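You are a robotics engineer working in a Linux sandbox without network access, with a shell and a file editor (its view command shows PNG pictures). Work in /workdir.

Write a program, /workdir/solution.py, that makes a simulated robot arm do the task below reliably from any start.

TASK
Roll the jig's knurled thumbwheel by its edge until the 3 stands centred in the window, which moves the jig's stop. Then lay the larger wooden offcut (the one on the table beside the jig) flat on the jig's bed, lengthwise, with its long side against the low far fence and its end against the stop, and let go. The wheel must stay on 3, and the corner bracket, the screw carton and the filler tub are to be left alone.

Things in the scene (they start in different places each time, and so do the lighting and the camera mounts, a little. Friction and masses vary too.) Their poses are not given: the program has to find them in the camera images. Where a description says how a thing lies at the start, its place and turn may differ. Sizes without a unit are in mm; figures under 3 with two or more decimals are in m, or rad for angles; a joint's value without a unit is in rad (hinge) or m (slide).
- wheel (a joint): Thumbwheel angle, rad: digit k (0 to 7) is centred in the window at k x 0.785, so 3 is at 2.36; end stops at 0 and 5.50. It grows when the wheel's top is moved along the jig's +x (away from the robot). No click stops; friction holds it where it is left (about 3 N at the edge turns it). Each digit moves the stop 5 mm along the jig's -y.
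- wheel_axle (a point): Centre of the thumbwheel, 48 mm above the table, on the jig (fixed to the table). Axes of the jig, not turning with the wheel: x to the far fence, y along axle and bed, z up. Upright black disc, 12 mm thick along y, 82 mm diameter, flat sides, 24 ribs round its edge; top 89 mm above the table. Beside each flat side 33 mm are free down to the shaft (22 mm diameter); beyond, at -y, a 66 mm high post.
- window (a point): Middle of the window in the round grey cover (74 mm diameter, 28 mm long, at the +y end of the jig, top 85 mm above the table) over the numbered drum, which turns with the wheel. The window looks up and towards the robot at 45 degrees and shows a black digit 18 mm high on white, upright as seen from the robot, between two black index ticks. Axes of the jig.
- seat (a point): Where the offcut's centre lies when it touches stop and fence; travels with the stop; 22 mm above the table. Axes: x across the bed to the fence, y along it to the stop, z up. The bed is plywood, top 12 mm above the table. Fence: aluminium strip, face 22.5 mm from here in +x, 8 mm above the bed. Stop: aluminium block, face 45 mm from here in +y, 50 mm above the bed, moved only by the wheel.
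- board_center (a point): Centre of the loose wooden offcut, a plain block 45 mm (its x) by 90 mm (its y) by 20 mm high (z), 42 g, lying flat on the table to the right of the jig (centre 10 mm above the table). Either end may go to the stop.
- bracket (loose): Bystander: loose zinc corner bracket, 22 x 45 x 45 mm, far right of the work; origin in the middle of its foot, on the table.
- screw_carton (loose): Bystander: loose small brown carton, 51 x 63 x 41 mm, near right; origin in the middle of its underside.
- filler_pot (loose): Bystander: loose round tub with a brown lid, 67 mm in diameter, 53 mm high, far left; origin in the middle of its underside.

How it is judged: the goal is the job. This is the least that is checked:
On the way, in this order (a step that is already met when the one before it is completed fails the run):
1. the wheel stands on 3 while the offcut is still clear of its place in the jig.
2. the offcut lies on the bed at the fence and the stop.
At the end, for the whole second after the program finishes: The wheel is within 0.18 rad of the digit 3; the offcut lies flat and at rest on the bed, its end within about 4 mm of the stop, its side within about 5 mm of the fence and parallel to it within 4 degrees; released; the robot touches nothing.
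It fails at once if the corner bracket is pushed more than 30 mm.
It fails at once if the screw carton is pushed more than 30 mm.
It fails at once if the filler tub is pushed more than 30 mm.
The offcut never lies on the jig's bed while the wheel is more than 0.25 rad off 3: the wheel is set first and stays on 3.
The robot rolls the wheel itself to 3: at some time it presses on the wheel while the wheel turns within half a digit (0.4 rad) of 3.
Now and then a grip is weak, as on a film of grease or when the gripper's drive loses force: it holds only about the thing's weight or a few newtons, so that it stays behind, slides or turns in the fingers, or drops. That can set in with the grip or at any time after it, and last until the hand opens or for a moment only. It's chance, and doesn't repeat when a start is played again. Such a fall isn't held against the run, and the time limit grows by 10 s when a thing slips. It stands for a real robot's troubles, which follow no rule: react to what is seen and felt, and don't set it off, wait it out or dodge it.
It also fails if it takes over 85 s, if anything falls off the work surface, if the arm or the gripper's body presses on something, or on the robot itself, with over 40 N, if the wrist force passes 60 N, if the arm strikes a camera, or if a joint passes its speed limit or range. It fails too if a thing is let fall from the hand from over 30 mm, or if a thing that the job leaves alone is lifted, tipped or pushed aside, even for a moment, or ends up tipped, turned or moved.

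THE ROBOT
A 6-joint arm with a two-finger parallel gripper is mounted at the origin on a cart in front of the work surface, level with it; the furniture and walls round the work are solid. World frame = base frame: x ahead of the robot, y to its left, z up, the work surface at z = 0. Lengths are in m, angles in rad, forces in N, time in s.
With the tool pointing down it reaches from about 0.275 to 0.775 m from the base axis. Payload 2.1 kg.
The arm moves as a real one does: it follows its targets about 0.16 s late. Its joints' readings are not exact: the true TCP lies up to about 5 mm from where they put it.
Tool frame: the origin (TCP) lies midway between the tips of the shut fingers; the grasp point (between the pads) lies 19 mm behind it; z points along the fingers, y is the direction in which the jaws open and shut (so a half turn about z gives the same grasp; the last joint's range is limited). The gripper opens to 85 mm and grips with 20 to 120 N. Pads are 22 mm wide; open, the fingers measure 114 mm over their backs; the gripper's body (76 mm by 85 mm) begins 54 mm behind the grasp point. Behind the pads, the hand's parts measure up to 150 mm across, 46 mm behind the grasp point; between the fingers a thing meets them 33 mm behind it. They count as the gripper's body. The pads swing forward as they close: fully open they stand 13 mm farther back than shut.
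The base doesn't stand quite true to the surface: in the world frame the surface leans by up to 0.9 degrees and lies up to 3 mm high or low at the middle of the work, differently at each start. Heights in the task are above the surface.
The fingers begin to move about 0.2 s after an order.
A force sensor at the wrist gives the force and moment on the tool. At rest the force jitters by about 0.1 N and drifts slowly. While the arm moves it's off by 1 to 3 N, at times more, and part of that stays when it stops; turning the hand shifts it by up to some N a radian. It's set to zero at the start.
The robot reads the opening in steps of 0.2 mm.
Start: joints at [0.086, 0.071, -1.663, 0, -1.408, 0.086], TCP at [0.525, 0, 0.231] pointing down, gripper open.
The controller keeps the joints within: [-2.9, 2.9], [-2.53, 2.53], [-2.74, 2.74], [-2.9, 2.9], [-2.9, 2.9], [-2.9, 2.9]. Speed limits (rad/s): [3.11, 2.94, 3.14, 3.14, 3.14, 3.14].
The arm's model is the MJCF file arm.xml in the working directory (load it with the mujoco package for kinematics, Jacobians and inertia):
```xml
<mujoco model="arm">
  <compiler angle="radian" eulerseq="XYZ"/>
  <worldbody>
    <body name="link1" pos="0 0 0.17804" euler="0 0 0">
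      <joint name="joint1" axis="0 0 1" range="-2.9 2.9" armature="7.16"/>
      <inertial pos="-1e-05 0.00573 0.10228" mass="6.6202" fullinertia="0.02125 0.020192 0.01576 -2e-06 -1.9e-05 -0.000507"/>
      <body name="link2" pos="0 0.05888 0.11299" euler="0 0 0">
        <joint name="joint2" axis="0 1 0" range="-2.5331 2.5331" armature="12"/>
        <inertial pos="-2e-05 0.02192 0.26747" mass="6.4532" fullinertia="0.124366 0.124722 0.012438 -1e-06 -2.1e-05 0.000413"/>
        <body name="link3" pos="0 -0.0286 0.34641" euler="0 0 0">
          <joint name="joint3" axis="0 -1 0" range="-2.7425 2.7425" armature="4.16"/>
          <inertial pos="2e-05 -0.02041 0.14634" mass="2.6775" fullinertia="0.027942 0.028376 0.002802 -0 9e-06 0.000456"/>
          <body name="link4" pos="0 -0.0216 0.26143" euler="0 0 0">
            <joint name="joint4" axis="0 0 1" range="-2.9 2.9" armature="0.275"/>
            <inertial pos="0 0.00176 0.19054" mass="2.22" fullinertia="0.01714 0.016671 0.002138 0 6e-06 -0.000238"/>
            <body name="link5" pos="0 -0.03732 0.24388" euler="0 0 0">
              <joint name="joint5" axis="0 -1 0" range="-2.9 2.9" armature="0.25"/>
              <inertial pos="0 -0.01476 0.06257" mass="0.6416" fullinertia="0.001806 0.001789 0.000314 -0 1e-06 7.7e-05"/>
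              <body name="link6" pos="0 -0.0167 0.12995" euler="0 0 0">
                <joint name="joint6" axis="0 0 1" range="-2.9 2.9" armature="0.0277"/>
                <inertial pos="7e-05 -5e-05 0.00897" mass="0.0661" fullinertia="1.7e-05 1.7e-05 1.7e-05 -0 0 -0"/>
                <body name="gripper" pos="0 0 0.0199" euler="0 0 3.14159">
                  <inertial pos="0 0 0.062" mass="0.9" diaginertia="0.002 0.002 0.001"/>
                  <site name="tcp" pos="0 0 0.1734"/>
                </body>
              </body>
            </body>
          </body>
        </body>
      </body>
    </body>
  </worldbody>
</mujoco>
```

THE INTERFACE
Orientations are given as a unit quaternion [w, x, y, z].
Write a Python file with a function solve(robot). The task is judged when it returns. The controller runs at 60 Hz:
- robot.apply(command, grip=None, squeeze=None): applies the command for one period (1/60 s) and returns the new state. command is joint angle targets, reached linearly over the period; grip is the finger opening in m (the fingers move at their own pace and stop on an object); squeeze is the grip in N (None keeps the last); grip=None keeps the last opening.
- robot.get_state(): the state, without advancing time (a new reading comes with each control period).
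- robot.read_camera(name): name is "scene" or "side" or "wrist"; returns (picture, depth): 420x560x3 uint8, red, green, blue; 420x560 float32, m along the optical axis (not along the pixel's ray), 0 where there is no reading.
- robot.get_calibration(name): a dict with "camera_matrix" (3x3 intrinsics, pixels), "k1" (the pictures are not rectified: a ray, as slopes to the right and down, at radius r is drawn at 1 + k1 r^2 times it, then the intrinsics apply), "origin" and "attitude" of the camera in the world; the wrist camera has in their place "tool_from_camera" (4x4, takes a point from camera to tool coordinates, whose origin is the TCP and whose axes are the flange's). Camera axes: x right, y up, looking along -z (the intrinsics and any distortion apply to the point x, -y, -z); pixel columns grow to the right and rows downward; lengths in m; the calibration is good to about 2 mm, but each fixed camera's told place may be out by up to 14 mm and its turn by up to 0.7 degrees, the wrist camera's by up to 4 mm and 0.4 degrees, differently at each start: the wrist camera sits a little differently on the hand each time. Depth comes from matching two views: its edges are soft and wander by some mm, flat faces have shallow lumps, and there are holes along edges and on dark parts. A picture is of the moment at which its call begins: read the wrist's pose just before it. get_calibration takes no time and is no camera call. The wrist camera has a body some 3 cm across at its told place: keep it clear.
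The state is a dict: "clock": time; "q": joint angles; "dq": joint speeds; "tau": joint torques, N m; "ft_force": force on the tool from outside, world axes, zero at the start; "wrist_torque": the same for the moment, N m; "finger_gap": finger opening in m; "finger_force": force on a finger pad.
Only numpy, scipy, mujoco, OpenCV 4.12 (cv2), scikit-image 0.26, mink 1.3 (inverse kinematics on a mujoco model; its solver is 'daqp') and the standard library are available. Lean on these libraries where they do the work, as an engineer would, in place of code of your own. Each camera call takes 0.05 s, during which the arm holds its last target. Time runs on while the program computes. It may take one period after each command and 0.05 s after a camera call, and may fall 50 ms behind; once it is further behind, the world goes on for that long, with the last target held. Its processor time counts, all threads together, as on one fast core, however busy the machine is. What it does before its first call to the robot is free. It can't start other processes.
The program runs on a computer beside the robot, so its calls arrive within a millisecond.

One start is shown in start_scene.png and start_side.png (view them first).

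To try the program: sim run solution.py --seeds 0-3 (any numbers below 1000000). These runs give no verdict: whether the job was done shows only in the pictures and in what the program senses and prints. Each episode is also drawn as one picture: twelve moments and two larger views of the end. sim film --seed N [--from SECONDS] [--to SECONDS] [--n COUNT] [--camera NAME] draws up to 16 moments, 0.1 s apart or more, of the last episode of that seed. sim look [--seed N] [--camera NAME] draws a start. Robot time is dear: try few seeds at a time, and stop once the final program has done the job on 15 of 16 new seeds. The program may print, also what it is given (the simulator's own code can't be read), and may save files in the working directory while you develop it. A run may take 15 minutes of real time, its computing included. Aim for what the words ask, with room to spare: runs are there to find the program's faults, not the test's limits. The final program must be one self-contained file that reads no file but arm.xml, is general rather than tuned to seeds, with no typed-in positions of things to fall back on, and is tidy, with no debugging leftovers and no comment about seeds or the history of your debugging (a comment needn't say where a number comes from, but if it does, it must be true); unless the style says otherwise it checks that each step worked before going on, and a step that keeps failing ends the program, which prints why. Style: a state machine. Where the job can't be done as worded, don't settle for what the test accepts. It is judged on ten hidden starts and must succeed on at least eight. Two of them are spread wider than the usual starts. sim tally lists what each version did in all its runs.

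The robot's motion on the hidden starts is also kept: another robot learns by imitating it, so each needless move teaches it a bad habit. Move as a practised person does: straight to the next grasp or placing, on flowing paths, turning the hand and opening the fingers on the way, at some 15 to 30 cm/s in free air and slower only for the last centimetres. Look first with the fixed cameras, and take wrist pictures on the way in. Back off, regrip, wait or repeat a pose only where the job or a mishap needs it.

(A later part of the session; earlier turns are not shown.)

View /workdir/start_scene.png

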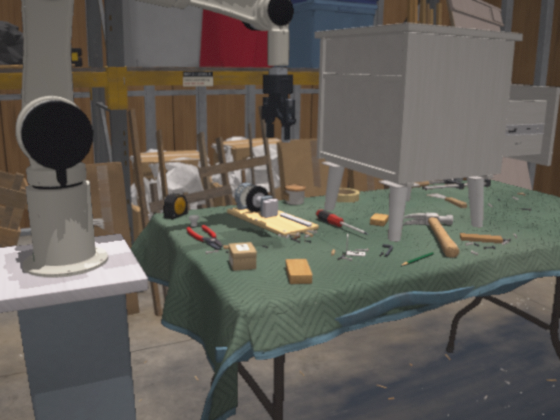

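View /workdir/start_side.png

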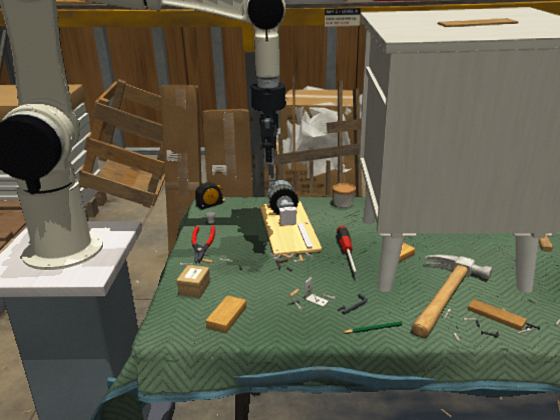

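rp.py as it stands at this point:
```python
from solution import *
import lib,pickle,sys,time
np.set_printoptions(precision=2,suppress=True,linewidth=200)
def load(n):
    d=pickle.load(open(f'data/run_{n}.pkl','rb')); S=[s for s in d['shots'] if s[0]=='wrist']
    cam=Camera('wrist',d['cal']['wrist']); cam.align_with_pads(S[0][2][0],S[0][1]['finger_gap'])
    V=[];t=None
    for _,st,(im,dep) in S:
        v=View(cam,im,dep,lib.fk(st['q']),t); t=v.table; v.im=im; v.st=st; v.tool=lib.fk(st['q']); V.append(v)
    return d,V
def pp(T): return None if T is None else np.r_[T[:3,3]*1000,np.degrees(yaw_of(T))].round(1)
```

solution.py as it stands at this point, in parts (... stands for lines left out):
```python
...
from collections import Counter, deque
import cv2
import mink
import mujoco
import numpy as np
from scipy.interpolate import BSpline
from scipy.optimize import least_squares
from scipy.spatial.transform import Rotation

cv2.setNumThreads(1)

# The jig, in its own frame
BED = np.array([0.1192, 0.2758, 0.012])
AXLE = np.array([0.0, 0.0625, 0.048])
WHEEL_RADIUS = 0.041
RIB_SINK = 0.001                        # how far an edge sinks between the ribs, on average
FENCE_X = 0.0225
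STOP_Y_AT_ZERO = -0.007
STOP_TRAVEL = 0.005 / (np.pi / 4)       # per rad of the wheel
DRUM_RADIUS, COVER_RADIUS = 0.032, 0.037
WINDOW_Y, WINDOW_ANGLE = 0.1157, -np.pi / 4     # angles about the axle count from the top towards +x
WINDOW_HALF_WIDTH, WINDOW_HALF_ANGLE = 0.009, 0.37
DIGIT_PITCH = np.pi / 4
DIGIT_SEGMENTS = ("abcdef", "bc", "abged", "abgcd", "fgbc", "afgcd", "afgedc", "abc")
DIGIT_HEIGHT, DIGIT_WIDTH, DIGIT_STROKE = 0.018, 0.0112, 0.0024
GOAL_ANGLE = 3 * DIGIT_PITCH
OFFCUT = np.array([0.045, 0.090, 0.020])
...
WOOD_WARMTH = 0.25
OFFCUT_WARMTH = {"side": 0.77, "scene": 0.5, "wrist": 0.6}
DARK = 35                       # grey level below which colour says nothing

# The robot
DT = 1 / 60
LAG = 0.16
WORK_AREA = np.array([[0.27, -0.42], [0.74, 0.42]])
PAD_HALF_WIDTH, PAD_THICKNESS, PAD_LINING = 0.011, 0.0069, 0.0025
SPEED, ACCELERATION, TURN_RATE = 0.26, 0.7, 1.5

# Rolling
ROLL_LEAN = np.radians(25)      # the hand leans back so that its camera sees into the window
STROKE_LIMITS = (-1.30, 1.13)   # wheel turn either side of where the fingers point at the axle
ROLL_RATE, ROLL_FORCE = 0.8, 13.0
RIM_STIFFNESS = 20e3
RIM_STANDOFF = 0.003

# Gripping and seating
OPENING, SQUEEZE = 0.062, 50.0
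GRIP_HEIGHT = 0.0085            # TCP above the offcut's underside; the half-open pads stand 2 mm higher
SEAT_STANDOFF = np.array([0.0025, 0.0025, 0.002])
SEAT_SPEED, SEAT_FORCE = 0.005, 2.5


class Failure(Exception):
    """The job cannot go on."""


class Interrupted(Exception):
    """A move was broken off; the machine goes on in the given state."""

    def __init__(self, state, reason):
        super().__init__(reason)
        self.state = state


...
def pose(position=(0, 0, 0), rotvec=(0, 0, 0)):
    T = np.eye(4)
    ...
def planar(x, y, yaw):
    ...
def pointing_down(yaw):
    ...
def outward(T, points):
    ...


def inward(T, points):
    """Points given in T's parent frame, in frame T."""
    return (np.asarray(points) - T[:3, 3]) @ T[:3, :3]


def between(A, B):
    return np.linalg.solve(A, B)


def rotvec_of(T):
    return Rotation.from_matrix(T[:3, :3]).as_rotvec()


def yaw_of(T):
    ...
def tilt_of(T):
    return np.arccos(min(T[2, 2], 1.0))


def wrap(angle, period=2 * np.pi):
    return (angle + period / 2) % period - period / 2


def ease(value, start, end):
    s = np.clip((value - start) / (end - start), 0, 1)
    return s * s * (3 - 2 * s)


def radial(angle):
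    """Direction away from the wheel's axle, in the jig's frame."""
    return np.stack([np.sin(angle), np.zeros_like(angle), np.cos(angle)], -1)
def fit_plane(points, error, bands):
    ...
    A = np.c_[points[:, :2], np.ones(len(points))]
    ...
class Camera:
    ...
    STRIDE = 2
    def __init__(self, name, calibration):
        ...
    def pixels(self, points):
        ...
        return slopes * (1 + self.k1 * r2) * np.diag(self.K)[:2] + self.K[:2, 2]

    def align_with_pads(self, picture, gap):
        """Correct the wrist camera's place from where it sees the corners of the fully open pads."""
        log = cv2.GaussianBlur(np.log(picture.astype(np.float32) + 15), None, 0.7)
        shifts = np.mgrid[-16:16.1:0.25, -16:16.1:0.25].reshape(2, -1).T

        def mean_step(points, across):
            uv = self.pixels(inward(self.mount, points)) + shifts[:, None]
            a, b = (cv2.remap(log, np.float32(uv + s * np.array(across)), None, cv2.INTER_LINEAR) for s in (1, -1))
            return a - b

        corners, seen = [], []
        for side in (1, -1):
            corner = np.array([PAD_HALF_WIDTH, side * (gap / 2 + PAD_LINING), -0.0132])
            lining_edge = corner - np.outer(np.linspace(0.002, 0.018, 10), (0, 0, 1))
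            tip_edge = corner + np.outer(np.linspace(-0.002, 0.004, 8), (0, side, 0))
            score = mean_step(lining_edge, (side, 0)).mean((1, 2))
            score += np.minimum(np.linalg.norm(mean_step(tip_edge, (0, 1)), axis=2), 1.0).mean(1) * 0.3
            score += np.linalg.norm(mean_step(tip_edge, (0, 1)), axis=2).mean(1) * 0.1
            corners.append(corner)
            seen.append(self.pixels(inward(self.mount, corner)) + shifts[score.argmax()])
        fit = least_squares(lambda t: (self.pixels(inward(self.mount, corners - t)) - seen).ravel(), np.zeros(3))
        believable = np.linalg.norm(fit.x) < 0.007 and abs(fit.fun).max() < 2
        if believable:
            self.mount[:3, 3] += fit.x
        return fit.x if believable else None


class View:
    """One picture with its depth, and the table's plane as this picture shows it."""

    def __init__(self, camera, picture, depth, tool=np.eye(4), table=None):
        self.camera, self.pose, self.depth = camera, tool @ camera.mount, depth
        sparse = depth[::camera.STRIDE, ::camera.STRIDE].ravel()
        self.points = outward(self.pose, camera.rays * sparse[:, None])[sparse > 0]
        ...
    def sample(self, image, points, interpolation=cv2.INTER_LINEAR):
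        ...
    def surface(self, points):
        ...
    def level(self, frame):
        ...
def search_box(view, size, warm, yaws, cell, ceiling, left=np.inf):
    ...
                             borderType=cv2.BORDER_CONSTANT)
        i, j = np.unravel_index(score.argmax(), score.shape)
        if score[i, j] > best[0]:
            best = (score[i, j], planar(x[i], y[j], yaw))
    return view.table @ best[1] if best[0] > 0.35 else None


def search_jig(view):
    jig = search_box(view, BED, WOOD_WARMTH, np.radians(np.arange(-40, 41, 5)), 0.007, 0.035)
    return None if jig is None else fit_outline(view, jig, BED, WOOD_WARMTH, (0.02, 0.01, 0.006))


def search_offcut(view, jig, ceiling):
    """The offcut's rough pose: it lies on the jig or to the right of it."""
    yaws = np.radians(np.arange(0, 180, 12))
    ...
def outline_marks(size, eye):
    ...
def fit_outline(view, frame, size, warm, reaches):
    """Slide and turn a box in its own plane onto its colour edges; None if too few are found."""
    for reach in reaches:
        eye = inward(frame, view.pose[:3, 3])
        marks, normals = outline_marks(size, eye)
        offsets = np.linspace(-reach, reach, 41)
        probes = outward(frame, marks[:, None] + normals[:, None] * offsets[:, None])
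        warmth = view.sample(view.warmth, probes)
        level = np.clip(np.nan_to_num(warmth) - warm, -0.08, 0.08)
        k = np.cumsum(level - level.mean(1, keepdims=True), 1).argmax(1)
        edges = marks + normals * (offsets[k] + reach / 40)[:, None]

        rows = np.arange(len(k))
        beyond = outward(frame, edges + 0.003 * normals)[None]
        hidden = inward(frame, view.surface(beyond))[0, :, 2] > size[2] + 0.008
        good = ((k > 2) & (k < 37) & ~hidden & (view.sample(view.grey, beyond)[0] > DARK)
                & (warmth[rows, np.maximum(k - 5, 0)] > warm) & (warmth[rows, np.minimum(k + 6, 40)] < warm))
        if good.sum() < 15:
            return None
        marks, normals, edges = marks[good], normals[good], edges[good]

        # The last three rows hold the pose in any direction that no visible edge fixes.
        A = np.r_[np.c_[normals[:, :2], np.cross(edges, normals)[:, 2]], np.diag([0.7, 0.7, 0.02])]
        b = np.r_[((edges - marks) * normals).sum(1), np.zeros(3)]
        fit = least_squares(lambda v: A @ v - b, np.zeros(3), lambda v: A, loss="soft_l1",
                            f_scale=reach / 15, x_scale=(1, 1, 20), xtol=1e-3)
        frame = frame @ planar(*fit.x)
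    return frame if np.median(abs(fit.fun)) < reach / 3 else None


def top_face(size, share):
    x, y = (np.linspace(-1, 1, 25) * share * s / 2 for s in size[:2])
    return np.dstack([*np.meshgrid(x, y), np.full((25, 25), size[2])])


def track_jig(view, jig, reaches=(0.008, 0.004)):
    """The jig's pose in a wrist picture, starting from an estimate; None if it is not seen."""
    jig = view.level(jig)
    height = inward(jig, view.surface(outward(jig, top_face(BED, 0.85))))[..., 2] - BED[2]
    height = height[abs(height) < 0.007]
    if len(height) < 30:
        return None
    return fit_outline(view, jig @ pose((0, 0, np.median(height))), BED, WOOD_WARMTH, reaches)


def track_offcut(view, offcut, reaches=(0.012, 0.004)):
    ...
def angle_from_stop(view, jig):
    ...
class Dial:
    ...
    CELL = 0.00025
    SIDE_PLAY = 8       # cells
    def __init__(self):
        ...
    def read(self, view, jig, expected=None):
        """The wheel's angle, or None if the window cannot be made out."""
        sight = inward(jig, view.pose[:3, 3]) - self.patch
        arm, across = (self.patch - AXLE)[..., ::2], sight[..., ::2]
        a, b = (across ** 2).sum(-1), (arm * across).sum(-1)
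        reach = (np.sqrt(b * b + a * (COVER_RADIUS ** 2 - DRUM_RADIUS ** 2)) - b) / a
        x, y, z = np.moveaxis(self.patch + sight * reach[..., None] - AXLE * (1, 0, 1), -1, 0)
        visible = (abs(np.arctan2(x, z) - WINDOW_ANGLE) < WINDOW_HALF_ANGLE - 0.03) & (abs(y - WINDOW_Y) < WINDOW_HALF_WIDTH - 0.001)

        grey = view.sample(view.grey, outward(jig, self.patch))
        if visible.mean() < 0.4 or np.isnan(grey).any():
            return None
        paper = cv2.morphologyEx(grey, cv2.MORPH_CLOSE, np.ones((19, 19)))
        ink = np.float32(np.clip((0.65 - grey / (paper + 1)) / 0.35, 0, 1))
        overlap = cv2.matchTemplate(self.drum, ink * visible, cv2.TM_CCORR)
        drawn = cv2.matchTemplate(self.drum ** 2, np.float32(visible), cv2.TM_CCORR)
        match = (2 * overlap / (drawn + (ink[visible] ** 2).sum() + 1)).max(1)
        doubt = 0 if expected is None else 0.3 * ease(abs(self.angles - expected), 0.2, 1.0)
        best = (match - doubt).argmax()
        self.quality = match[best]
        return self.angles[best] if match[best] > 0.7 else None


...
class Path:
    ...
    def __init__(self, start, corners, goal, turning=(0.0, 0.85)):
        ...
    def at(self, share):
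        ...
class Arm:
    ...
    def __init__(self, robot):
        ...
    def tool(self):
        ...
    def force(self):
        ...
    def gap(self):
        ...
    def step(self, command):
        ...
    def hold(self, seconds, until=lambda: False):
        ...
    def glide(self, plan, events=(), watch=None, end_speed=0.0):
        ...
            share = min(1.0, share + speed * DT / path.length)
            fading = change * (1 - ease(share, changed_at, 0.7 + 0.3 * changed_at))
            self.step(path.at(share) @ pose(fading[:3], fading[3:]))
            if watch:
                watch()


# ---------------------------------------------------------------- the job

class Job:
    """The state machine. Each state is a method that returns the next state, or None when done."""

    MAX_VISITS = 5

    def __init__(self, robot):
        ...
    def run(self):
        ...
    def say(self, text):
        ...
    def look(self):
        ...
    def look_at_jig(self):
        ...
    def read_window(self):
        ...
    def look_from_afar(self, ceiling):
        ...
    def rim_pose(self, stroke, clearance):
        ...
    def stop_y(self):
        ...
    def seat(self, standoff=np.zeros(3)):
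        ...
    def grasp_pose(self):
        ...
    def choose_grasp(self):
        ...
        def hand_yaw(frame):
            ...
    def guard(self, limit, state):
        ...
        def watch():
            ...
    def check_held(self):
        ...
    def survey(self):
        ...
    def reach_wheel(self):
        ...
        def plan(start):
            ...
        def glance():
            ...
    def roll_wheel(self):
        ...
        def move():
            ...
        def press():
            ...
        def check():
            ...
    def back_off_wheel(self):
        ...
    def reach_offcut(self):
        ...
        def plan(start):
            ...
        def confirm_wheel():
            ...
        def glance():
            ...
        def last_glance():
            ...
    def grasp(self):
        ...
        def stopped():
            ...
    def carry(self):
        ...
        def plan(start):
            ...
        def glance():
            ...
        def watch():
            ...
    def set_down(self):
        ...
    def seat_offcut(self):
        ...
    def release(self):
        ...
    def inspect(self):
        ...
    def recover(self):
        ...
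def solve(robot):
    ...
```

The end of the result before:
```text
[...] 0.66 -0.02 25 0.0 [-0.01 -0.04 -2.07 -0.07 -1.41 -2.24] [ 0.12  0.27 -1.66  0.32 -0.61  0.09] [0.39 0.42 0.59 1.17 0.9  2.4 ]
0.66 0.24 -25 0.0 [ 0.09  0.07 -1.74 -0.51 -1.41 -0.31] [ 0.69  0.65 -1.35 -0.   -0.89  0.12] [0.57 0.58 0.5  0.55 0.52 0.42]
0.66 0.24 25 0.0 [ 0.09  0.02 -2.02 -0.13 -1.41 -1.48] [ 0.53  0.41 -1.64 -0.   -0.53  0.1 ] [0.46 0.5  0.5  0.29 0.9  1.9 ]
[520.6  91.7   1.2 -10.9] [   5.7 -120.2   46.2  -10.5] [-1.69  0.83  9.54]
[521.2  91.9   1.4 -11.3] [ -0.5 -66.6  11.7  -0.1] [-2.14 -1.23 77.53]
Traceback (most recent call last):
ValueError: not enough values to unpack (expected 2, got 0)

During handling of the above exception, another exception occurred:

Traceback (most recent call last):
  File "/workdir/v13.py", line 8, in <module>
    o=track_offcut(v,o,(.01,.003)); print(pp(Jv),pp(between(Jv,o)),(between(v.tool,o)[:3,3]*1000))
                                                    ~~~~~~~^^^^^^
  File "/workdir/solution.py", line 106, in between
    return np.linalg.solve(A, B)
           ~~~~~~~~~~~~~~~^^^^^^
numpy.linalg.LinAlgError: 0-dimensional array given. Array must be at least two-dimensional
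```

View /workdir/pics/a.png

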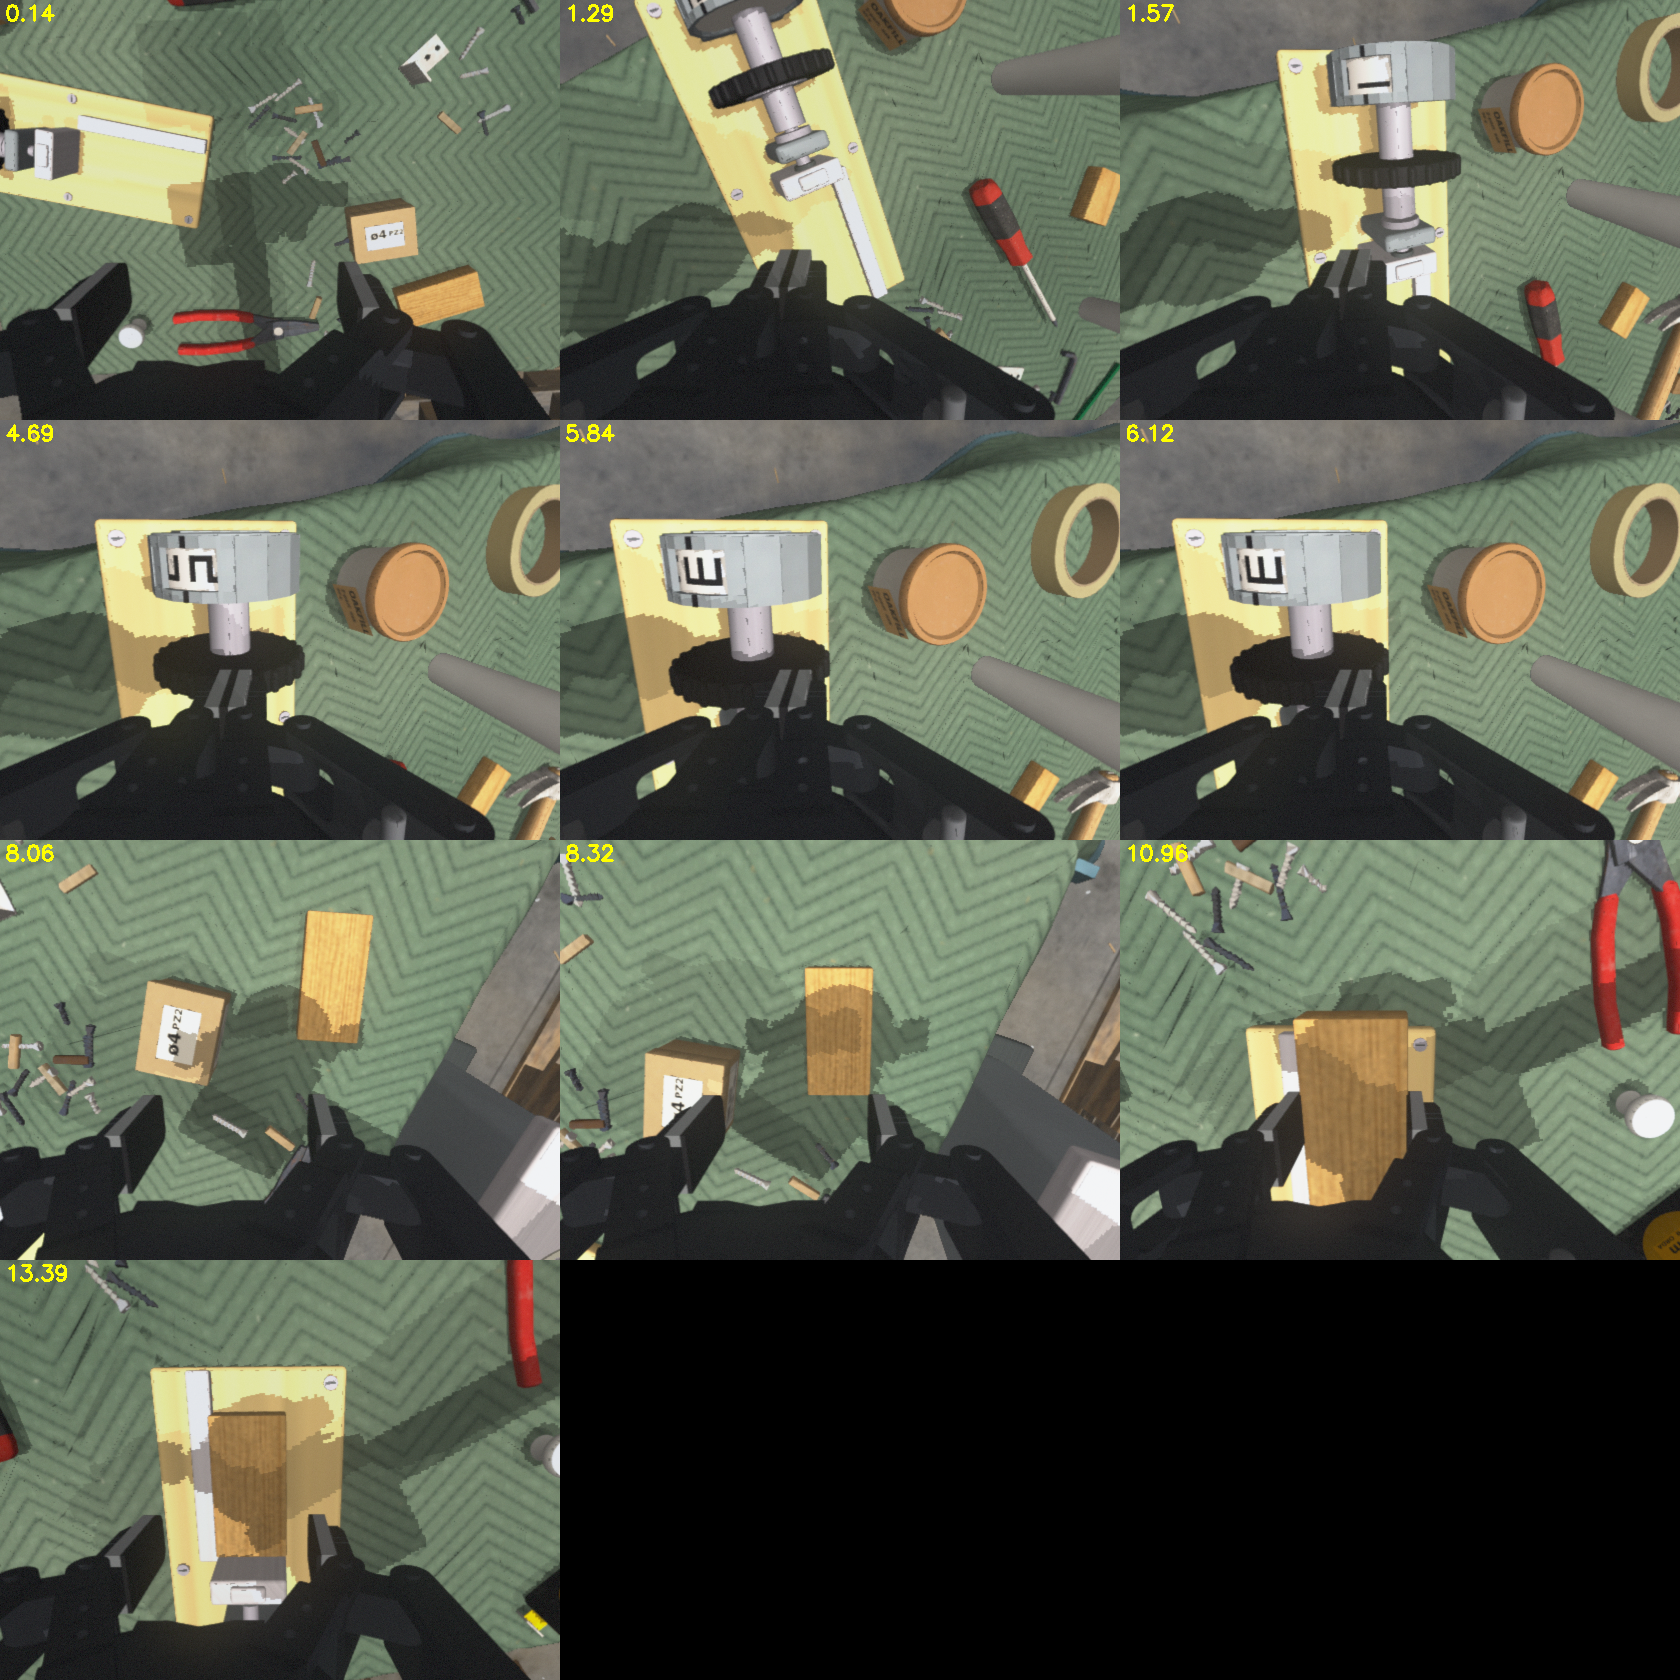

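```bash
cd /workdir; python - <<'E'
s=open('solution.py').read()
def rep(a,b,n=1):
    global s
    assert s.count(a)>=1,a
    s=s.replace(a,b)
def cut(a,b,new):
    global s
    i=s.index(a); j=s.index(b,i); s=s[:i]+new+s[j:]
rep("RIB_SINK = 0.001 ","RIB_SINK = 0.0017")
rep("OPENING, SQUEEZE = 0.062, 50.0","OPENING, SQUEEZE = 0.059, 25.0")
rep("PAD_HALF_WIDTH, PAD_THICKNESS, PAD_LINING = 0.011, 0.0069, 0.0025\n","PAD_HALF_WIDTH, PAD_THICKNESS = 0.011, 0.0069\nPAD_CORNER = np.array([0.011, 0.0025, -0.0132])     # tip of an open pad's grey part; y from the jaw's face\n")
rep("PAD_HALF_WIDTH, PAD_THICKNESS = 0.011, 0.0069","PAD_THICKNESS = 0.0069")
cut("        def mean_step(","class View",'''        def contrast(points, across):
            """For each shift, the step in log colour across the points."""
            uv = np.float32(self.pixels(inward(self.mount, points)) + shifts[:, None])
            a, b = (cv2.remap(log, uv + sign * np.float32(across), None, cv2.INTER_LINEAR) for sign in (1, -1))
            return a - b

        corners, seen = [], []
        for side in (1, -1):
            corner = (PAD_CORNER + (0, gap / 2, 0)) * (1, side, 1)
            lining_edge = corner - np.outer(np.linspace(0.002, 0.018, 10), (0, 0, 1))
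            tip_edge = corner + np.outer(np.linspace(-0.002, 0.004, 8), (0, side, 0))
            score = (contrast(lining_edge, (side, 0)).mean((1, 2))
                     + 0.3 * np.sqrt(np.linalg.norm(contrast(tip_edge, (0, 1)), axis=2)).mean(1))
            corners.append(corner)
            seen.append(self.pixels(inward(self.mount, corner)) + shifts[score.argmax()])
        fit = least_squares(lambda t: (self.pixels(inward(self.mount, corners - t)) - seen).ravel(), np.zeros(3))
        believable = np.linalg.norm(fit.x) < 0.007 and abs(fit.fun).max() < 2
        if believable:
            self.mount[:3, 3] += fit.x
        return believable


''')
rep("where it sees the corners of the fully open pads.","where it sees the fully open pads; False if it cannot.")
rep('''        beyond = outward(frame, edges + 0.003 * normals)[None]
        hidden = inward(frame, view.surface(beyond))[0, :, 2] > size[2] + 0.008
        good = ((k > 2) & (k < 37) & ~hidden & (view.sample(view.grey, beyond)[0] > DARK)
''','''        either_side = outward(frame, np.array([edges + 0.003 * normals, edges - 0.003 * normals]))
        hidden = (inward(frame, view.surface(either_side))[..., 2] > size[2] + 0.008).any(0)
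        good = ((k > 2) & (k < 37) & ~hidden & (view.sample(view.grey, either_side) > DARK).all(0)
''')
rep('''    height = inward(jig, view.surface(outward(jig, top_face(BED, 0.85))))[..., 2] - BED[2]
    height = height[abs(height) < 0.007]
    if len(height) < 30:
        return None
    return fit_outline(view, jig @ pose((0, 0, np.median(height))), BED, WOOD_WARMTH, reaches)
''','''    face = outward(jig, top_face(BED, 0.9))
    height = inward(jig, view.surface(face))[..., 2] - BED[2]
    height = height[(abs(height) < 0.007) & (view.sample(view.warmth, face) > WOOD_WARMTH)]
    if len(height) > 15:
        jig = jig @ pose((0, 0, np.median(height)))
    return fit_outline(view, jig, BED, WOOD_WARMTH, reaches)
''')
rep('''def top_face(size, share):
''','''def top_face(size, share):
    """A grid of points on the middle share of a box's top."""
''')
rep("        self.quality = match[best]\n        return self.angles[best] if match[best] > 0.7 else None","        return self.angles[best] if match[best] > 0.65 else None")
rep('''def between(A, B):
''','''def between(A, B):
    """Pose B in frame A."""
''')
rep('''def ease(value, start, end):
''','''def ease(value, start, end):
    """Rises smoothly from 0 at start to 1 at end."""
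''')
rep('''def search_jig(view):
''','''def search_jig(view):
    """The jig's pose, without an estimate to start from; None if it is not seen."""
''')
i=s.index("# ---------------------------------------------------------------- the job")
s=s[:i]+'''class RimContact:
    """Keeps the fingertips pressed on the wheel's rim, wherever along it they are sent."""

    def __init__(self, arm, rim_pose):
        self.arm, self.rim_pose = arm, rim_pose
        self.rest, self.force, self.clearance = arm.steady_force, 0.0, RIM_STANDOFF
        self.pending = deque(maxlen=round(LAG / DT))    # clearances that the arm has yet to reach
        self.felt = []                                  # heights of the rim under the flat of the fingertips

    def move(self, stroke, change):
        self.clearance += change
        command, normal = self.rim_pose(stroke, self.clearance)
        self.arm.step(command)
        self.pending.append(self.clearance)
        self.force = (self.arm.force - self.rest) @ normal
        if abs(stroke) < 0.2 and self.force > 5:
            height = self.clearance + (self.arm.tool[:3, 3] - command[:3, 3]) @ normal
            self.felt.append(height + self.force / (2 * RIM_STIFFNESS))

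    def press(self, stroke):
        """One period of force control, allowing for the force that earlier commands will still bring."""
        coming = RIM_STIFFNESS * (self.pending[0] - self.clearance)
        self.move(stroke, 15 * DT * (self.force + coming - ROLL_FORCE) / RIM_STIFFNESS)

    @property
    def lost(self):
        return abs(self.clearance) > 0.008 or self.force > 45


# ---------------------------------------------------------------- the job

class Job:
    """The state machine. Each state is a method that returns the next state, or None when done.

    survey > reach_wheel > touch_wheel > roll_wheel > check_wheel > reach_offcut > grasp > carry
    > seat_offcut > release > inspect. Mishaps lead to after_slip, set_down and find_offcut.
    """

    MAX_VISITS = 6

    def __init__(self, robot):
        self.dial = Dial()
        self.robot, self.arm = robot, Arm(robot)
        self.cameras = {name: Camera(name, robot.get_calibration(name)) for name in ("side", "scene", "wrist")}
        self.table = self.jig = self.offcut = None
        self.tall_things = None     # points on them, in the jig's frame
        self.angle = None           # the wheel's
        self.stroke = 0.0           # where the fingertips are on the rim, see rim_pose
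        self.contact = None
        self.height_error = 0.0     # how far above where it was seen the fingertips felt the rim
        self.in_hand = None         # the offcut's pose in the tool's frame
        self.seat_yaw = 0.0         # which end of the offcut goes to the stop

    def run(self):
        state, visits = self.survey, Counter()
        while state:
            visits[state.__name__] += 1
            if visits[state.__name__] > self.MAX_VISITS:
                raise Failure(f"the step '{state.__name__}' keeps failing")
            try:
                state = state()
            except Retry as retry:
                self.say(retry)
                state = retry.state

    def say(self, text):
        print(f"{self.arm.state['clock']:5.1f} s  {text}")

    # ------------------------------------------------------------ looking

    def look(self):
        self.arm.state = self.robot.get_state()
        tool = self.arm.tool
        view = View(self.cameras["wrist"], *self.robot.read_camera("wrist"), tool, self.table)
        self.table = view.table
        return view

    def look_at_jig(self):
        view = self.look()
        jig = track_jig(view, self.jig)
        if jig is not None:
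            self.jig = jig
        return view

    def read_window(self):
        """The wheel's angle, or None. The jig's pose is left as it is, as the fingers may be on the rim."""
        view = self.look()
        jig = track_jig(view, self.jig, (0.004,))
        return self.dial.read(view, self.jig if jig is None else jig, self.angle)

    def look_from_afar(self, ceiling):
        """The jig's pose and the offcut's in the jig's frame, from a fixed camera; None if neither sees both."""
        for name in ("side", "scene"):
            view = View(self.cameras[name], *self.robot.read_camera(name))
            jig = search_jig(view)
            offcut = None if jig is None else search_offcut(view, jig, ceiling)
            if offcut is None:
                continue
            refined = fit_outline(view, offcut, OFFCUT, 0.65 * OFFCUT_WARMTH[name], (0.012, 0.006))
            points = inward(jig, view.points)
            off_bed = np.any(abs(points[:, :2]) > BED[:2] / 2, 1)
            self.tall_things = points[off_bed & (points[:, 2] > 0.028) & (points[:, 2] < 0.07)]
            return jig, between(jig, offcut if refined is None else refined)
        return None

    # ------------------------------------------------------------ poses and paths

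    def rim_pose(self, stroke, clearance):
        """The tool's pose with the shut fingertips on the rim, and the rim's normal there.

        The hand keeps its attitude. As stroke grows, the wheel turns by as much: carried by the
        fingertips' far edge, then under their flat end, then carried by their near edge.
        """
        flat = np.clip(stroke, -PAD_THICKNESS / WHEEL_RADIUS, PAD_THICKNESS / WHEEL_RADIUS)
        normal = radial(stroke - flat - ROLL_LEAN)
        radius = WHEEL_RADIUS - RIB_SINK * ease(abs(stroke), 0.1, 0.7)
        tip = AXLE + (radius + clearance) * normal + flat * WHEEL_RADIUS * radial(np.pi / 2 - ROLL_LEAN)
        return self.jig @ pose(tip, (0, -ROLL_LEAN, 0)) @ pointing_down(np.pi / 2), self.jig[:3, :3] @ normal

    def seat(self, standoff=(0, 0, 0)):
        """The offcut's pose against fence, stop and bed, or short of each by the standoff."""
        stop_y = STOP_Y_AT_ZERO - STOP_TRAVEL * self.angle
        place = np.array([FENCE_X - OFFCUT[0] / 2, stop_y - OFFCUT[1] / 2, BED[2]])
        return self.jig @ pose(place + np.multiply(standoff, (-1, -1, 1)), (0, 0, self.seat_yaw))

    def choose_grasp(self):
        """Of the two ways round to grip and to lay the offcut, take those that turn the hand least."""
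        def hand_yaw(tool):
            """The hand's yaw, unwrapped about the arm's own plane, and the last joint's share of it."""
            bearing = np.arctan2(tool[1, 3], tool[0, 3])
            twist = wrap(yaw_of(tool) - bearing)
            return bearing + twist, twist

        now, options = hand_yaw(self.arm.command)[0], []
        for flip in (0, np.pi):
            grip, twist = hand_yaw(self.offcut @ pointing_down(flip + np.pi / 2))
            for seat_yaw in (0, np.pi):
                turns = abs(grip - now), abs(hand_yaw(self.jig @ pointing_down(seat_yaw + np.pi / 2))[0] - grip)
                options.append((abs(twist) > 2.7 or max(turns) > 2.9, sum(turns), flip, seat_yaw))
        _, _, flip, self.seat_yaw = min(options)
        self.offcut = self.offcut @ planar(0, 0, flip)

    def carry_plan(self, standoff):
        """A plan for taking the held offcut to the seat, no higher than the things in between call for."""
        here = self.arm.command @ self.in_hand
        way = inward(self.jig, np.linspace(here[:3, 3], self.seat(standoff)[:3, 3], 20))
        nearness = np.linalg.norm(self.tall_things[:, None, :2] - way[:, :2], axis=2).min(1)
        extent = np.linalg.norm(way[-1] - way[0]) + 0.1 * np.linalg.norm(rotvec_of(between(here, self.seat())))
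        lift = min(0.08 if (nearness < 0.065).sum() > 3 else 0.042, max(0.015, extent))

        def plan(start):
            goal = self.seat(standoff) @ np.linalg.inv(self.in_hand)
            above = lift * np.array([(-0.15, -0.3, 0.8), (-0.05, -0.07, 0.25)]) @ self.jig[:3, :3].T
            rise = max(lift - way[0, 2], 0.4 * lift)
            return Path(start, [start[:3, 3] + (0, 0, rise), *(goal[:3, 3] + above)], goal, (0.1, 0.82))
        return plan

    # ------------------------------------------------------------ guards

    def bump_guard(self, state):
        """A watch that breaks a move off if the hand runs into something."""
        limit = max(20.0, np.linalg.norm(self.arm.force) + 10)

        def watch():
            if np.linalg.norm(self.arm.force) > limit:
                self.arm.step(self.arm.tool)
                raise Retry(state, "the hand met something on its way")
        return watch

    def check_held(self):
        if self.arm.gap < OFFCUT[0] - 0.005:
            raise Retry(self.after_slip, "the offcut has slipped")

    def press_rim(self):
        self.contact.press(self.stroke)
        if self.contact.lost:
            raise Retry(self.reach_wheel, "the fingertips have lost the rim")

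    # ------------------------------------------------------------ states: the wheel

    def survey(self):
        """Find the jig and the offcut with a fixed camera, and tie them to the wrist camera's view."""
        found = self.look_from_afar(0.035)
        if found is None:
            raise Retry(self.survey, "the jig and the offcut are not both in sight")
        jig, offcut = found

        picture, depth = self.robot.read_camera("wrist")
        if not self.cameras["wrist"].align_with_pads(picture, self.arm.gap):
            self.say("the pads cannot be made out; the wrist camera's told place will have to do")
        view = View(self.cameras["wrist"], picture, depth, self.arm.tool)
        self.table = view.table
        self.jig = view.table @ planar(*inward(view.table, jig[:3, 3])[:2], yaw_of(jig))
        closer = track_jig(view, self.jig, (0.03, 0.015, 0.006))
        if closer is not None:
            self.jig, self.angle = closer, angle_from_stop(view, closer)
        self.offcut = self.jig @ offcut
        return self.reach_wheel

    def reach_wheel(self):
        """Bring the shut fingertips to where one stroke along the rim will roll the wheel to 3."""
        read = False

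        def plan(start):
            turn = 0.0 if self.angle is None else GOAL_ANGLE - self.angle
            first, last = STROKE_LIMITS if turn > 0 else STROKE_LIMITS[::-1]
            self.stroke = first * min(1.0, abs(turn / (last - first)))
            goal, normal = self.rim_pose(self.stroke, RIM_STANDOFF)
            axle, here, there = outward(self.jig, AXLE), start[:3, 3], goal[:3, 3]
            if np.linalg.norm(here - axle) > 0.1:
                return Path(start, [there + 0.03 * normal + (0, 0, 0.015), there + 0.01 * normal], goal, (0.0, 0.9))
            # Already at the wheel: lift off and go round it.
            round_it = [axle + 0.072 * unit(p - axle) for p in (here, (here + there) / 2)]
            return Path(start, [*round_it, there + 0.02 * normal], goal)

        def glance():
            nonlocal read
            view = self.look_at_jig()
            if self.angle is None:
                self.angle = angle_from_stop(view, self.jig)
            angle = self.dial.read(view, self.jig, self.angle)
            if angle is not None:
                self.angle, read = angle, True

        self.arm.opening = 0.0
        self.arm.glide(plan, [(0.09, glance), (0.035, glance)], self.bump_guard(self.reach_wheel), end_speed=0.01)
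        if not read:
            glance()
        if not read:
            raise Retry(self.reach_wheel, "the window cannot be read")
        self.say(f"the window shows {self.angle / DIGIT_PITCH:.2f}")
        return self.touch_wheel

    def touch_wheel(self):
        """Close the last millimetres and build up the pressure on the rim."""
        self.contact = RimContact(self.arm, self.rim_pose)
        while self.contact.force < 3:
            self.contact.move(self.stroke, -0.008 * DT)
            if self.contact.lost:
                raise Retry(self.reach_wheel, "the rim is not where it was seen")
        while self.contact.force < ROLL_FORCE / 2:
            self.press_rim()
        return self.roll_wheel

    def roll_wheel(self):
        """Stroke along the rim by the turn that is missing, with a look at the window as the 3 comes up."""
        rate, looked = 0.0, abs(GOAL_ANGLE - self.angle) < 0.5
        while True:
            left = np.clip(self.stroke + GOAL_ANGLE - self.angle, *STROKE_LIMITS) - self.stroke
            if abs(left) < 0.002:
                return self.check_wheel
            caution = 1 - 0.6 * ease(abs(self.contact.force - ROLL_FORCE), 5, 11)
            rate = min(rate + 2.0 * DT, ROLL_RATE * caution, np.sqrt(3.0 * abs(left)))
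            turn = np.clip(left, -rate * DT, rate * DT)
            self.stroke, self.angle = self.stroke + turn, self.angle + turn
            self.press_rim()
            if not looked and abs(GOAL_ANGLE - self.angle) < 0.4:
                looked, angle = True, self.read_window()
                if angle is not None:
                    command, normal = self.rim_pose(self.stroke, 0.0)
                    behind = (command[:3, 3] - self.arm.tool[:3, 3]) @ np.cross(self.jig[:3, 1], normal)
                    self.angle = angle + behind / WHEEL_RADIUS

    def check_wheel(self):
        """Let the arm catch up, and read the window with the fingertips still on the rim."""
        for _ in range(round(1.5 * LAG / DT)):
            self.press_rim()
        angle = self.read_window()
        if angle is None:
            raise Retry(self.reach_wheel, "the window cannot be read")
        self.angle = angle
        self.say(f"the wheel is rolled to {angle / DIGIT_PITCH:.2f}")
        if self.contact.felt:
            self.height_error = np.median(self.contact.felt)
        if abs(GOAL_ANGLE - angle) < 0.06:
            return self.reach_offcut
        within_stroke = STROKE_LIMITS[0] - 0.03 < self.stroke + GOAL_ANGLE - angle < STROKE_LIMITS[1] + 0.03
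        return self.roll_wheel if within_stroke else self.reach_wheel

    # ------------------------------------------------------------ states: the offcut

    def reach_offcut(self):
        """Go to the offcut, opening and turning the hand on the way and coming straight down on it."""
        at_wheel, seen = self.contact is not None, False

        def plan(start):
            goal = self.offcut @ pose((0, 0, GRIP_HEIGHT + self.height_error)) @ pointing_down(np.pi / 2)
            here, there, up = start[:3, 3], goal[:3, 3], -goal[:3, 2]
            if at_wheel:
                normal = self.rim_pose(self.stroke, 0.0)[1]
                leaving = [here + 0.02 * normal, here + 0.03 * normal + (0, 0, 0.035)]
                return Path(start, [*leaving, there + 0.125 * up, there + 0.04 * up], goal, (0.05, 0.8))
            return Path(start, [there + max(0.05, here[2] - there[2]) * up, there + 0.03 * up], goal, (0.0, 0.65))

        def confirm_wheel():
            angle = self.read_window()
            if angle is not None:
                self.angle = angle
            if abs(self.angle - GOAL_ANGLE) > 0.1:
                raise Retry(self.reach_wheel, "the wheel moved as the fingers left it")
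            self.arm.opening = OPENING

        def glance():
            nonlocal seen
            offcut = track_offcut(self.look(), self.offcut, (0.006, 0.004) if seen else (0.02, 0.01, 0.004))
            if offcut is not None:
                self.offcut, seen = offcut, True

        def last_glance():
            glance()
            if not seen:
                raise Retry(self.find_offcut, "the offcut is not where it was seen")

        self.contact = None
        self.choose_grasp()
        events = [(0.075, last_glance)]
        if at_wheel:
            events = [(plan(self.arm.command).length - 0.03, confirm_wheel), (0.13, glance), *events]
        self.arm.glide(plan, events, self.bump_guard(self.find_offcut))
        return self.grasp

    def grasp(self):
        """Shut the fingers across the offcut's width."""
        arm, gaps = self.arm, deque(maxlen=5)

        def stopped():
            gaps.append(arm.gap)
            return arm.gap < OPENING - 0.006 and len(gaps) == gaps.maxlen and np.ptp(gaps) < 0.0005

        arm.opening = 0.0
        arm.hold(1.5, stopped)
        if abs(arm.gap - OFFCUT[0]) > 0.004:
            raise Retry(self.find_offcut, f"the fingers stopped at {arm.gap * 1000:.0f} mm, not at the offcut's width")
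        _, along, height = inward(self.offcut, arm.tool[:3, 3])
        self.in_hand = np.linalg.inv(pose((0, along, height)) @ pointing_down(np.pi / 2))
        return self.carry

    def carry(self):
        """Bring the offcut down just short of its seat, checking on the way how it sits in the hand."""
        bump = self.bump_guard(self.set_down)

        def watch():
            self.check_held()
            bump()

        def glance():
            view = self.look_at_jig()
            offcut = track_offcut(view, self.arm.tool @ self.in_hand, (0.012, 0.003))
            if offcut is None:
                raise Retry(self.after_slip, "the offcut is not seen where it was gripped")
            in_hand = between(self.arm.tool, offcut)
            if tilt_of(pointing_down(0) @ in_hand) > np.radians(8):
                raise Retry(self.set_down, "the offcut has turned in the fingers")
            self.in_hand = in_hand

        plan = self.carry_plan(SEAT_STANDOFF)
        events = [(0.04, glance)]
        if plan(self.arm.command).length > 0.15:
            events.insert(0, (0.11, self.look_at_jig))
        self.arm.glide(plan, events, watch, end_speed=SEAT_SPEED)
        return self.seat_offcut

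    def seat_offcut(self):
        """Creep towards fence, stop and bed at once, and halt in each direction as it is felt."""
        arm = self.arm
        start, rest = arm.command, arm.steady_force
        directions = self.jig[:3, :3] * (1, 1, -1)
        travel, free = np.zeros(3), np.ones(3, bool)
        while free.any():
            push = (rest - arm.force) @ directions
            touching = free & (push > SEAT_FORCE) & (push > 0.7 * push.max())
            free &= ~touching & (travel < SEAT_STANDOFF + 0.005)
            yielding = 0.0002 * np.maximum(push - SEAT_FORCE, 0)
            travel += np.where(free, SEAT_SPEED, -yielding) * DT - touching * SEAT_SPEED * LAG
            arm.step(pose(directions @ travel) @ start)
            self.check_held()
        return self.release

    def release(self):
        """Let go and lift the hand clear."""
        arm = self.arm
        arm.opening = OPENING
        if not arm.hold(1.5, lambda: arm.gap > OFFCUT[0] + 0.005):
            raise Retry(self.release, "the fingers have not opened")
        self.offcut = arm.tool @ self.in_hand
        goal = pose((0, 0, 0.075)) @ arm.command
        arm.glide(lambda start: Path(start, [], goal))
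        return self.inspect

    def inspect(self):
        """Check that the offcut lies flat against fence and stop, and that the stop has stayed put."""
        view = self.look_at_jig()
        angle = angle_from_stop(view, self.jig)
        offcut = track_offcut(view, self.offcut, (0.01, 0.003))
        if offcut is None:
            raise Retry(self.find_offcut, "the offcut is not where it was laid")
        self.offcut = offcut
        error = between(self.seat() @ planar(0, 0, -self.seat_yaw), offcut)
        gaps, skew = -error[:2, 3], wrap(yaw_of(error), np.pi)
        self.say(f"the offcut lies {gaps[0] * 1000:.1f} mm from the fence and {gaps[1] * 1000:.1f} mm from the stop, "
                 f"{np.degrees(skew):.1f} degrees askew")
        flat = abs(error[2, 3]) < 0.003 and tilt_of(error) < np.radians(2.5)
        if not (flat and gaps.max() < 0.0025 and gaps.min() > -0.005 and abs(skew) < np.radians(2.5)):
            return self.reach_offcut
        if angle is not None and abs(angle - GOAL_ANGLE) > 0.5:
            raise Failure("the stop no longer stands where the 3 puts it")
        return None

    # ------------------------------------------------------------ states: mishaps

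    def after_slip(self):
        """Tell a lost offcut, on which the fingers shut, from one that is still held amiss."""
        lost = self.arm.hold(0.6, lambda: self.arm.gap < 0.015)
        return self.find_offcut if lost else self.set_down

    def set_down(self):
        """Lower an offcut that is held amiss onto the bed, well clear of fence and stop, to grip it anew."""
        arm, height = self.arm, 0.025

        def check_not_lost():
            if arm.gap < 0.015:
                raise Retry(self.find_offcut, "the offcut has dropped")

        arm.glide(self.carry_plan((0.02, 0.018, height)), watch=check_not_lost, end_speed=0.012)
        rest, lowest = arm.steady_force, arm.command[2, 3] - height - 0.004
        while (arm.force - rest)[2] < 3 and arm.command[2, 3] > lowest:
            arm.step(pose((0, 0, -0.012 * DT)) @ arm.command)
            check_not_lost()
        arm.step(arm.tool)
        return self.release

    def find_offcut(self):
        """Open the empty hand, rise for a view and find the offcut again."""
        arm = self.arm
        arm.opening = OPENING
        goal = arm.command.copy()
        goal[2, 3] = max(goal[2, 3] + 0.02, outward(self.jig, (0, 0, 0.085))[2])
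        arm.glide(lambda start: Path(start, [], goal))
        arm.hold(1.0, lambda: arm.gap > OPENING - 0.003)
        view = self.look()
        offcut = search_offcut(view, self.jig, 0.07)
        if offcut is not None:
            offcut = track_offcut(view, offcut, (0.02, 0.01, 0.004))
        if offcut is None:
            found = self.look_from_afar(0.05)
            if found is None:
                raise Retry(self.find_offcut, "the offcut is not in sight")
            offcut = self.jig @ found[1]
        self.offcut = offcut
        return self.reach_offcut


def solve(robot):
    job = Job(robot)
    try:
        job.run()
        job.say("done")
    except Failure as failure:
        job.say(f"giving up: {failure}")
'''
rep('''class Interrupted(Exception):
    """A move was broken off; the machine goes on in the given state."""''','''class Retry(Exception):
    """A step did not work; the machine goes on in the given state."""''')
rep('''def wrap(''','''def unit(vector):
    return vector / np.linalg.norm(vector)


def wrap(''')
open('solution.py','w').write(s)
E
cat > v16.py <<'E'
from rp import *
dial=Dial()
for n in (1522,1523,1668,1667,1669,1670):
    d,V=load(n); print(n,((V[0].camera.mount-d['cal']['wrist']['tool_from_camera'])[:3,3]*1000))
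    J=track_jig(V[2],track_jig(V[0],search_jig(V[0])))
    print('  ',[ (None if (a:=dial.read(v,track_jig(v,J))) is None else round(float(a),3)) for v in V[1:6]])
    print('  ',[pp(None if (j:=track_jig(v,J)) is None else between(J,j)) for v in (V[1],V[3],V[8],V[9])])
    v=V[9]; Jv=track_jig(v,J); print('  ',pp(between(Jv,track_offcut(v,Jv@pose((0,-.067,.012)),(.01,.003)))))
E
python v16.py
```

```text
1522 [ 2.83 -1.11  1.76]
   [1.141, 1.148, 1.844, 2.359, 2.367]
   [array([ 1. , -0.9, -0.1,  0.2]), array([-0.1, -0.1,  0.2,  0.1]), array([ 0.5, -1.4, -0.7, -0.2]), array([ 0.2, -1.6, -0.5,  0.1])]
   [ -0.8 -66.9  11.9  -0.2]
1523 [2.13 3.29 1.43]
   [None, 0.445, 1.773, 2.328, 2.328]
   [array([-0.1, -2.4, -0.3,  0.1]), array([-0.1, -0.2, -0.1, -0.1]), array([-1.4, -2.2, -1.1, -0. ]), array([-0.6, -2.3, -1.2, -0.1])]
   [ -0.5 -66.4  12.   -0.4]
1668 [ 3.64 -0.28 -0.58]
   [0.867, 0.852, 1.844, 2.344, 2.344]
   [array([ 1.4, -1.9,  0. ,  0.3]), array([-0.1, -0.3, -0.3, -0.1]), array([ 0.1, -3. , -0.8,  0.3]), array([ 0.6, -2.7, -0.7, -0.2])]
   [ -0.5 -66.5  11.9  -0.1]
1667 [0.22 0.09 2.28]
   [0.117, 0.125, 1.922, 2.336, 2.344]
   [array([ 0.6, -1.1, -0.2,  0.2]), array([ 0.1,  0.2, -0.1,  0.2]), array([-0.4, -1.8, -1.3, -0.1]), array([-0.2, -1.7, -1. ,  0.2])]
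   [ -0.9 -66.7  12.1  -0.3]
1669 [-0.35  0.34 -2.21]
   [None, 0.859, 1.852, 2.352, 2.352]
   [array([-0.2, -1.4, -0.1,  0.1]), array([0.1, 0.2, 0.2, 0.1]), array([-1.6, -4.7, -0.3,  0. ]), array([-1.1, -5.5, -0.4,  0.1])]
   [ -0.4 -66.6  11.9   0.1]
1670 [-2.66 -0.9  -0.29]
   [None, 0.07, 1.953, 2.336, 2.344]
   [array([ 0.3, -1.4, -0.3,  0.3]), array([-0.1,  0.3, -0.5,  0.2]), array([-0.7, -2. , -0.5,  0. ]), array([-0.3, -2. , -0.9,  0.2])]
   [ -0.5 -66.3  12.1  -0.1]
```

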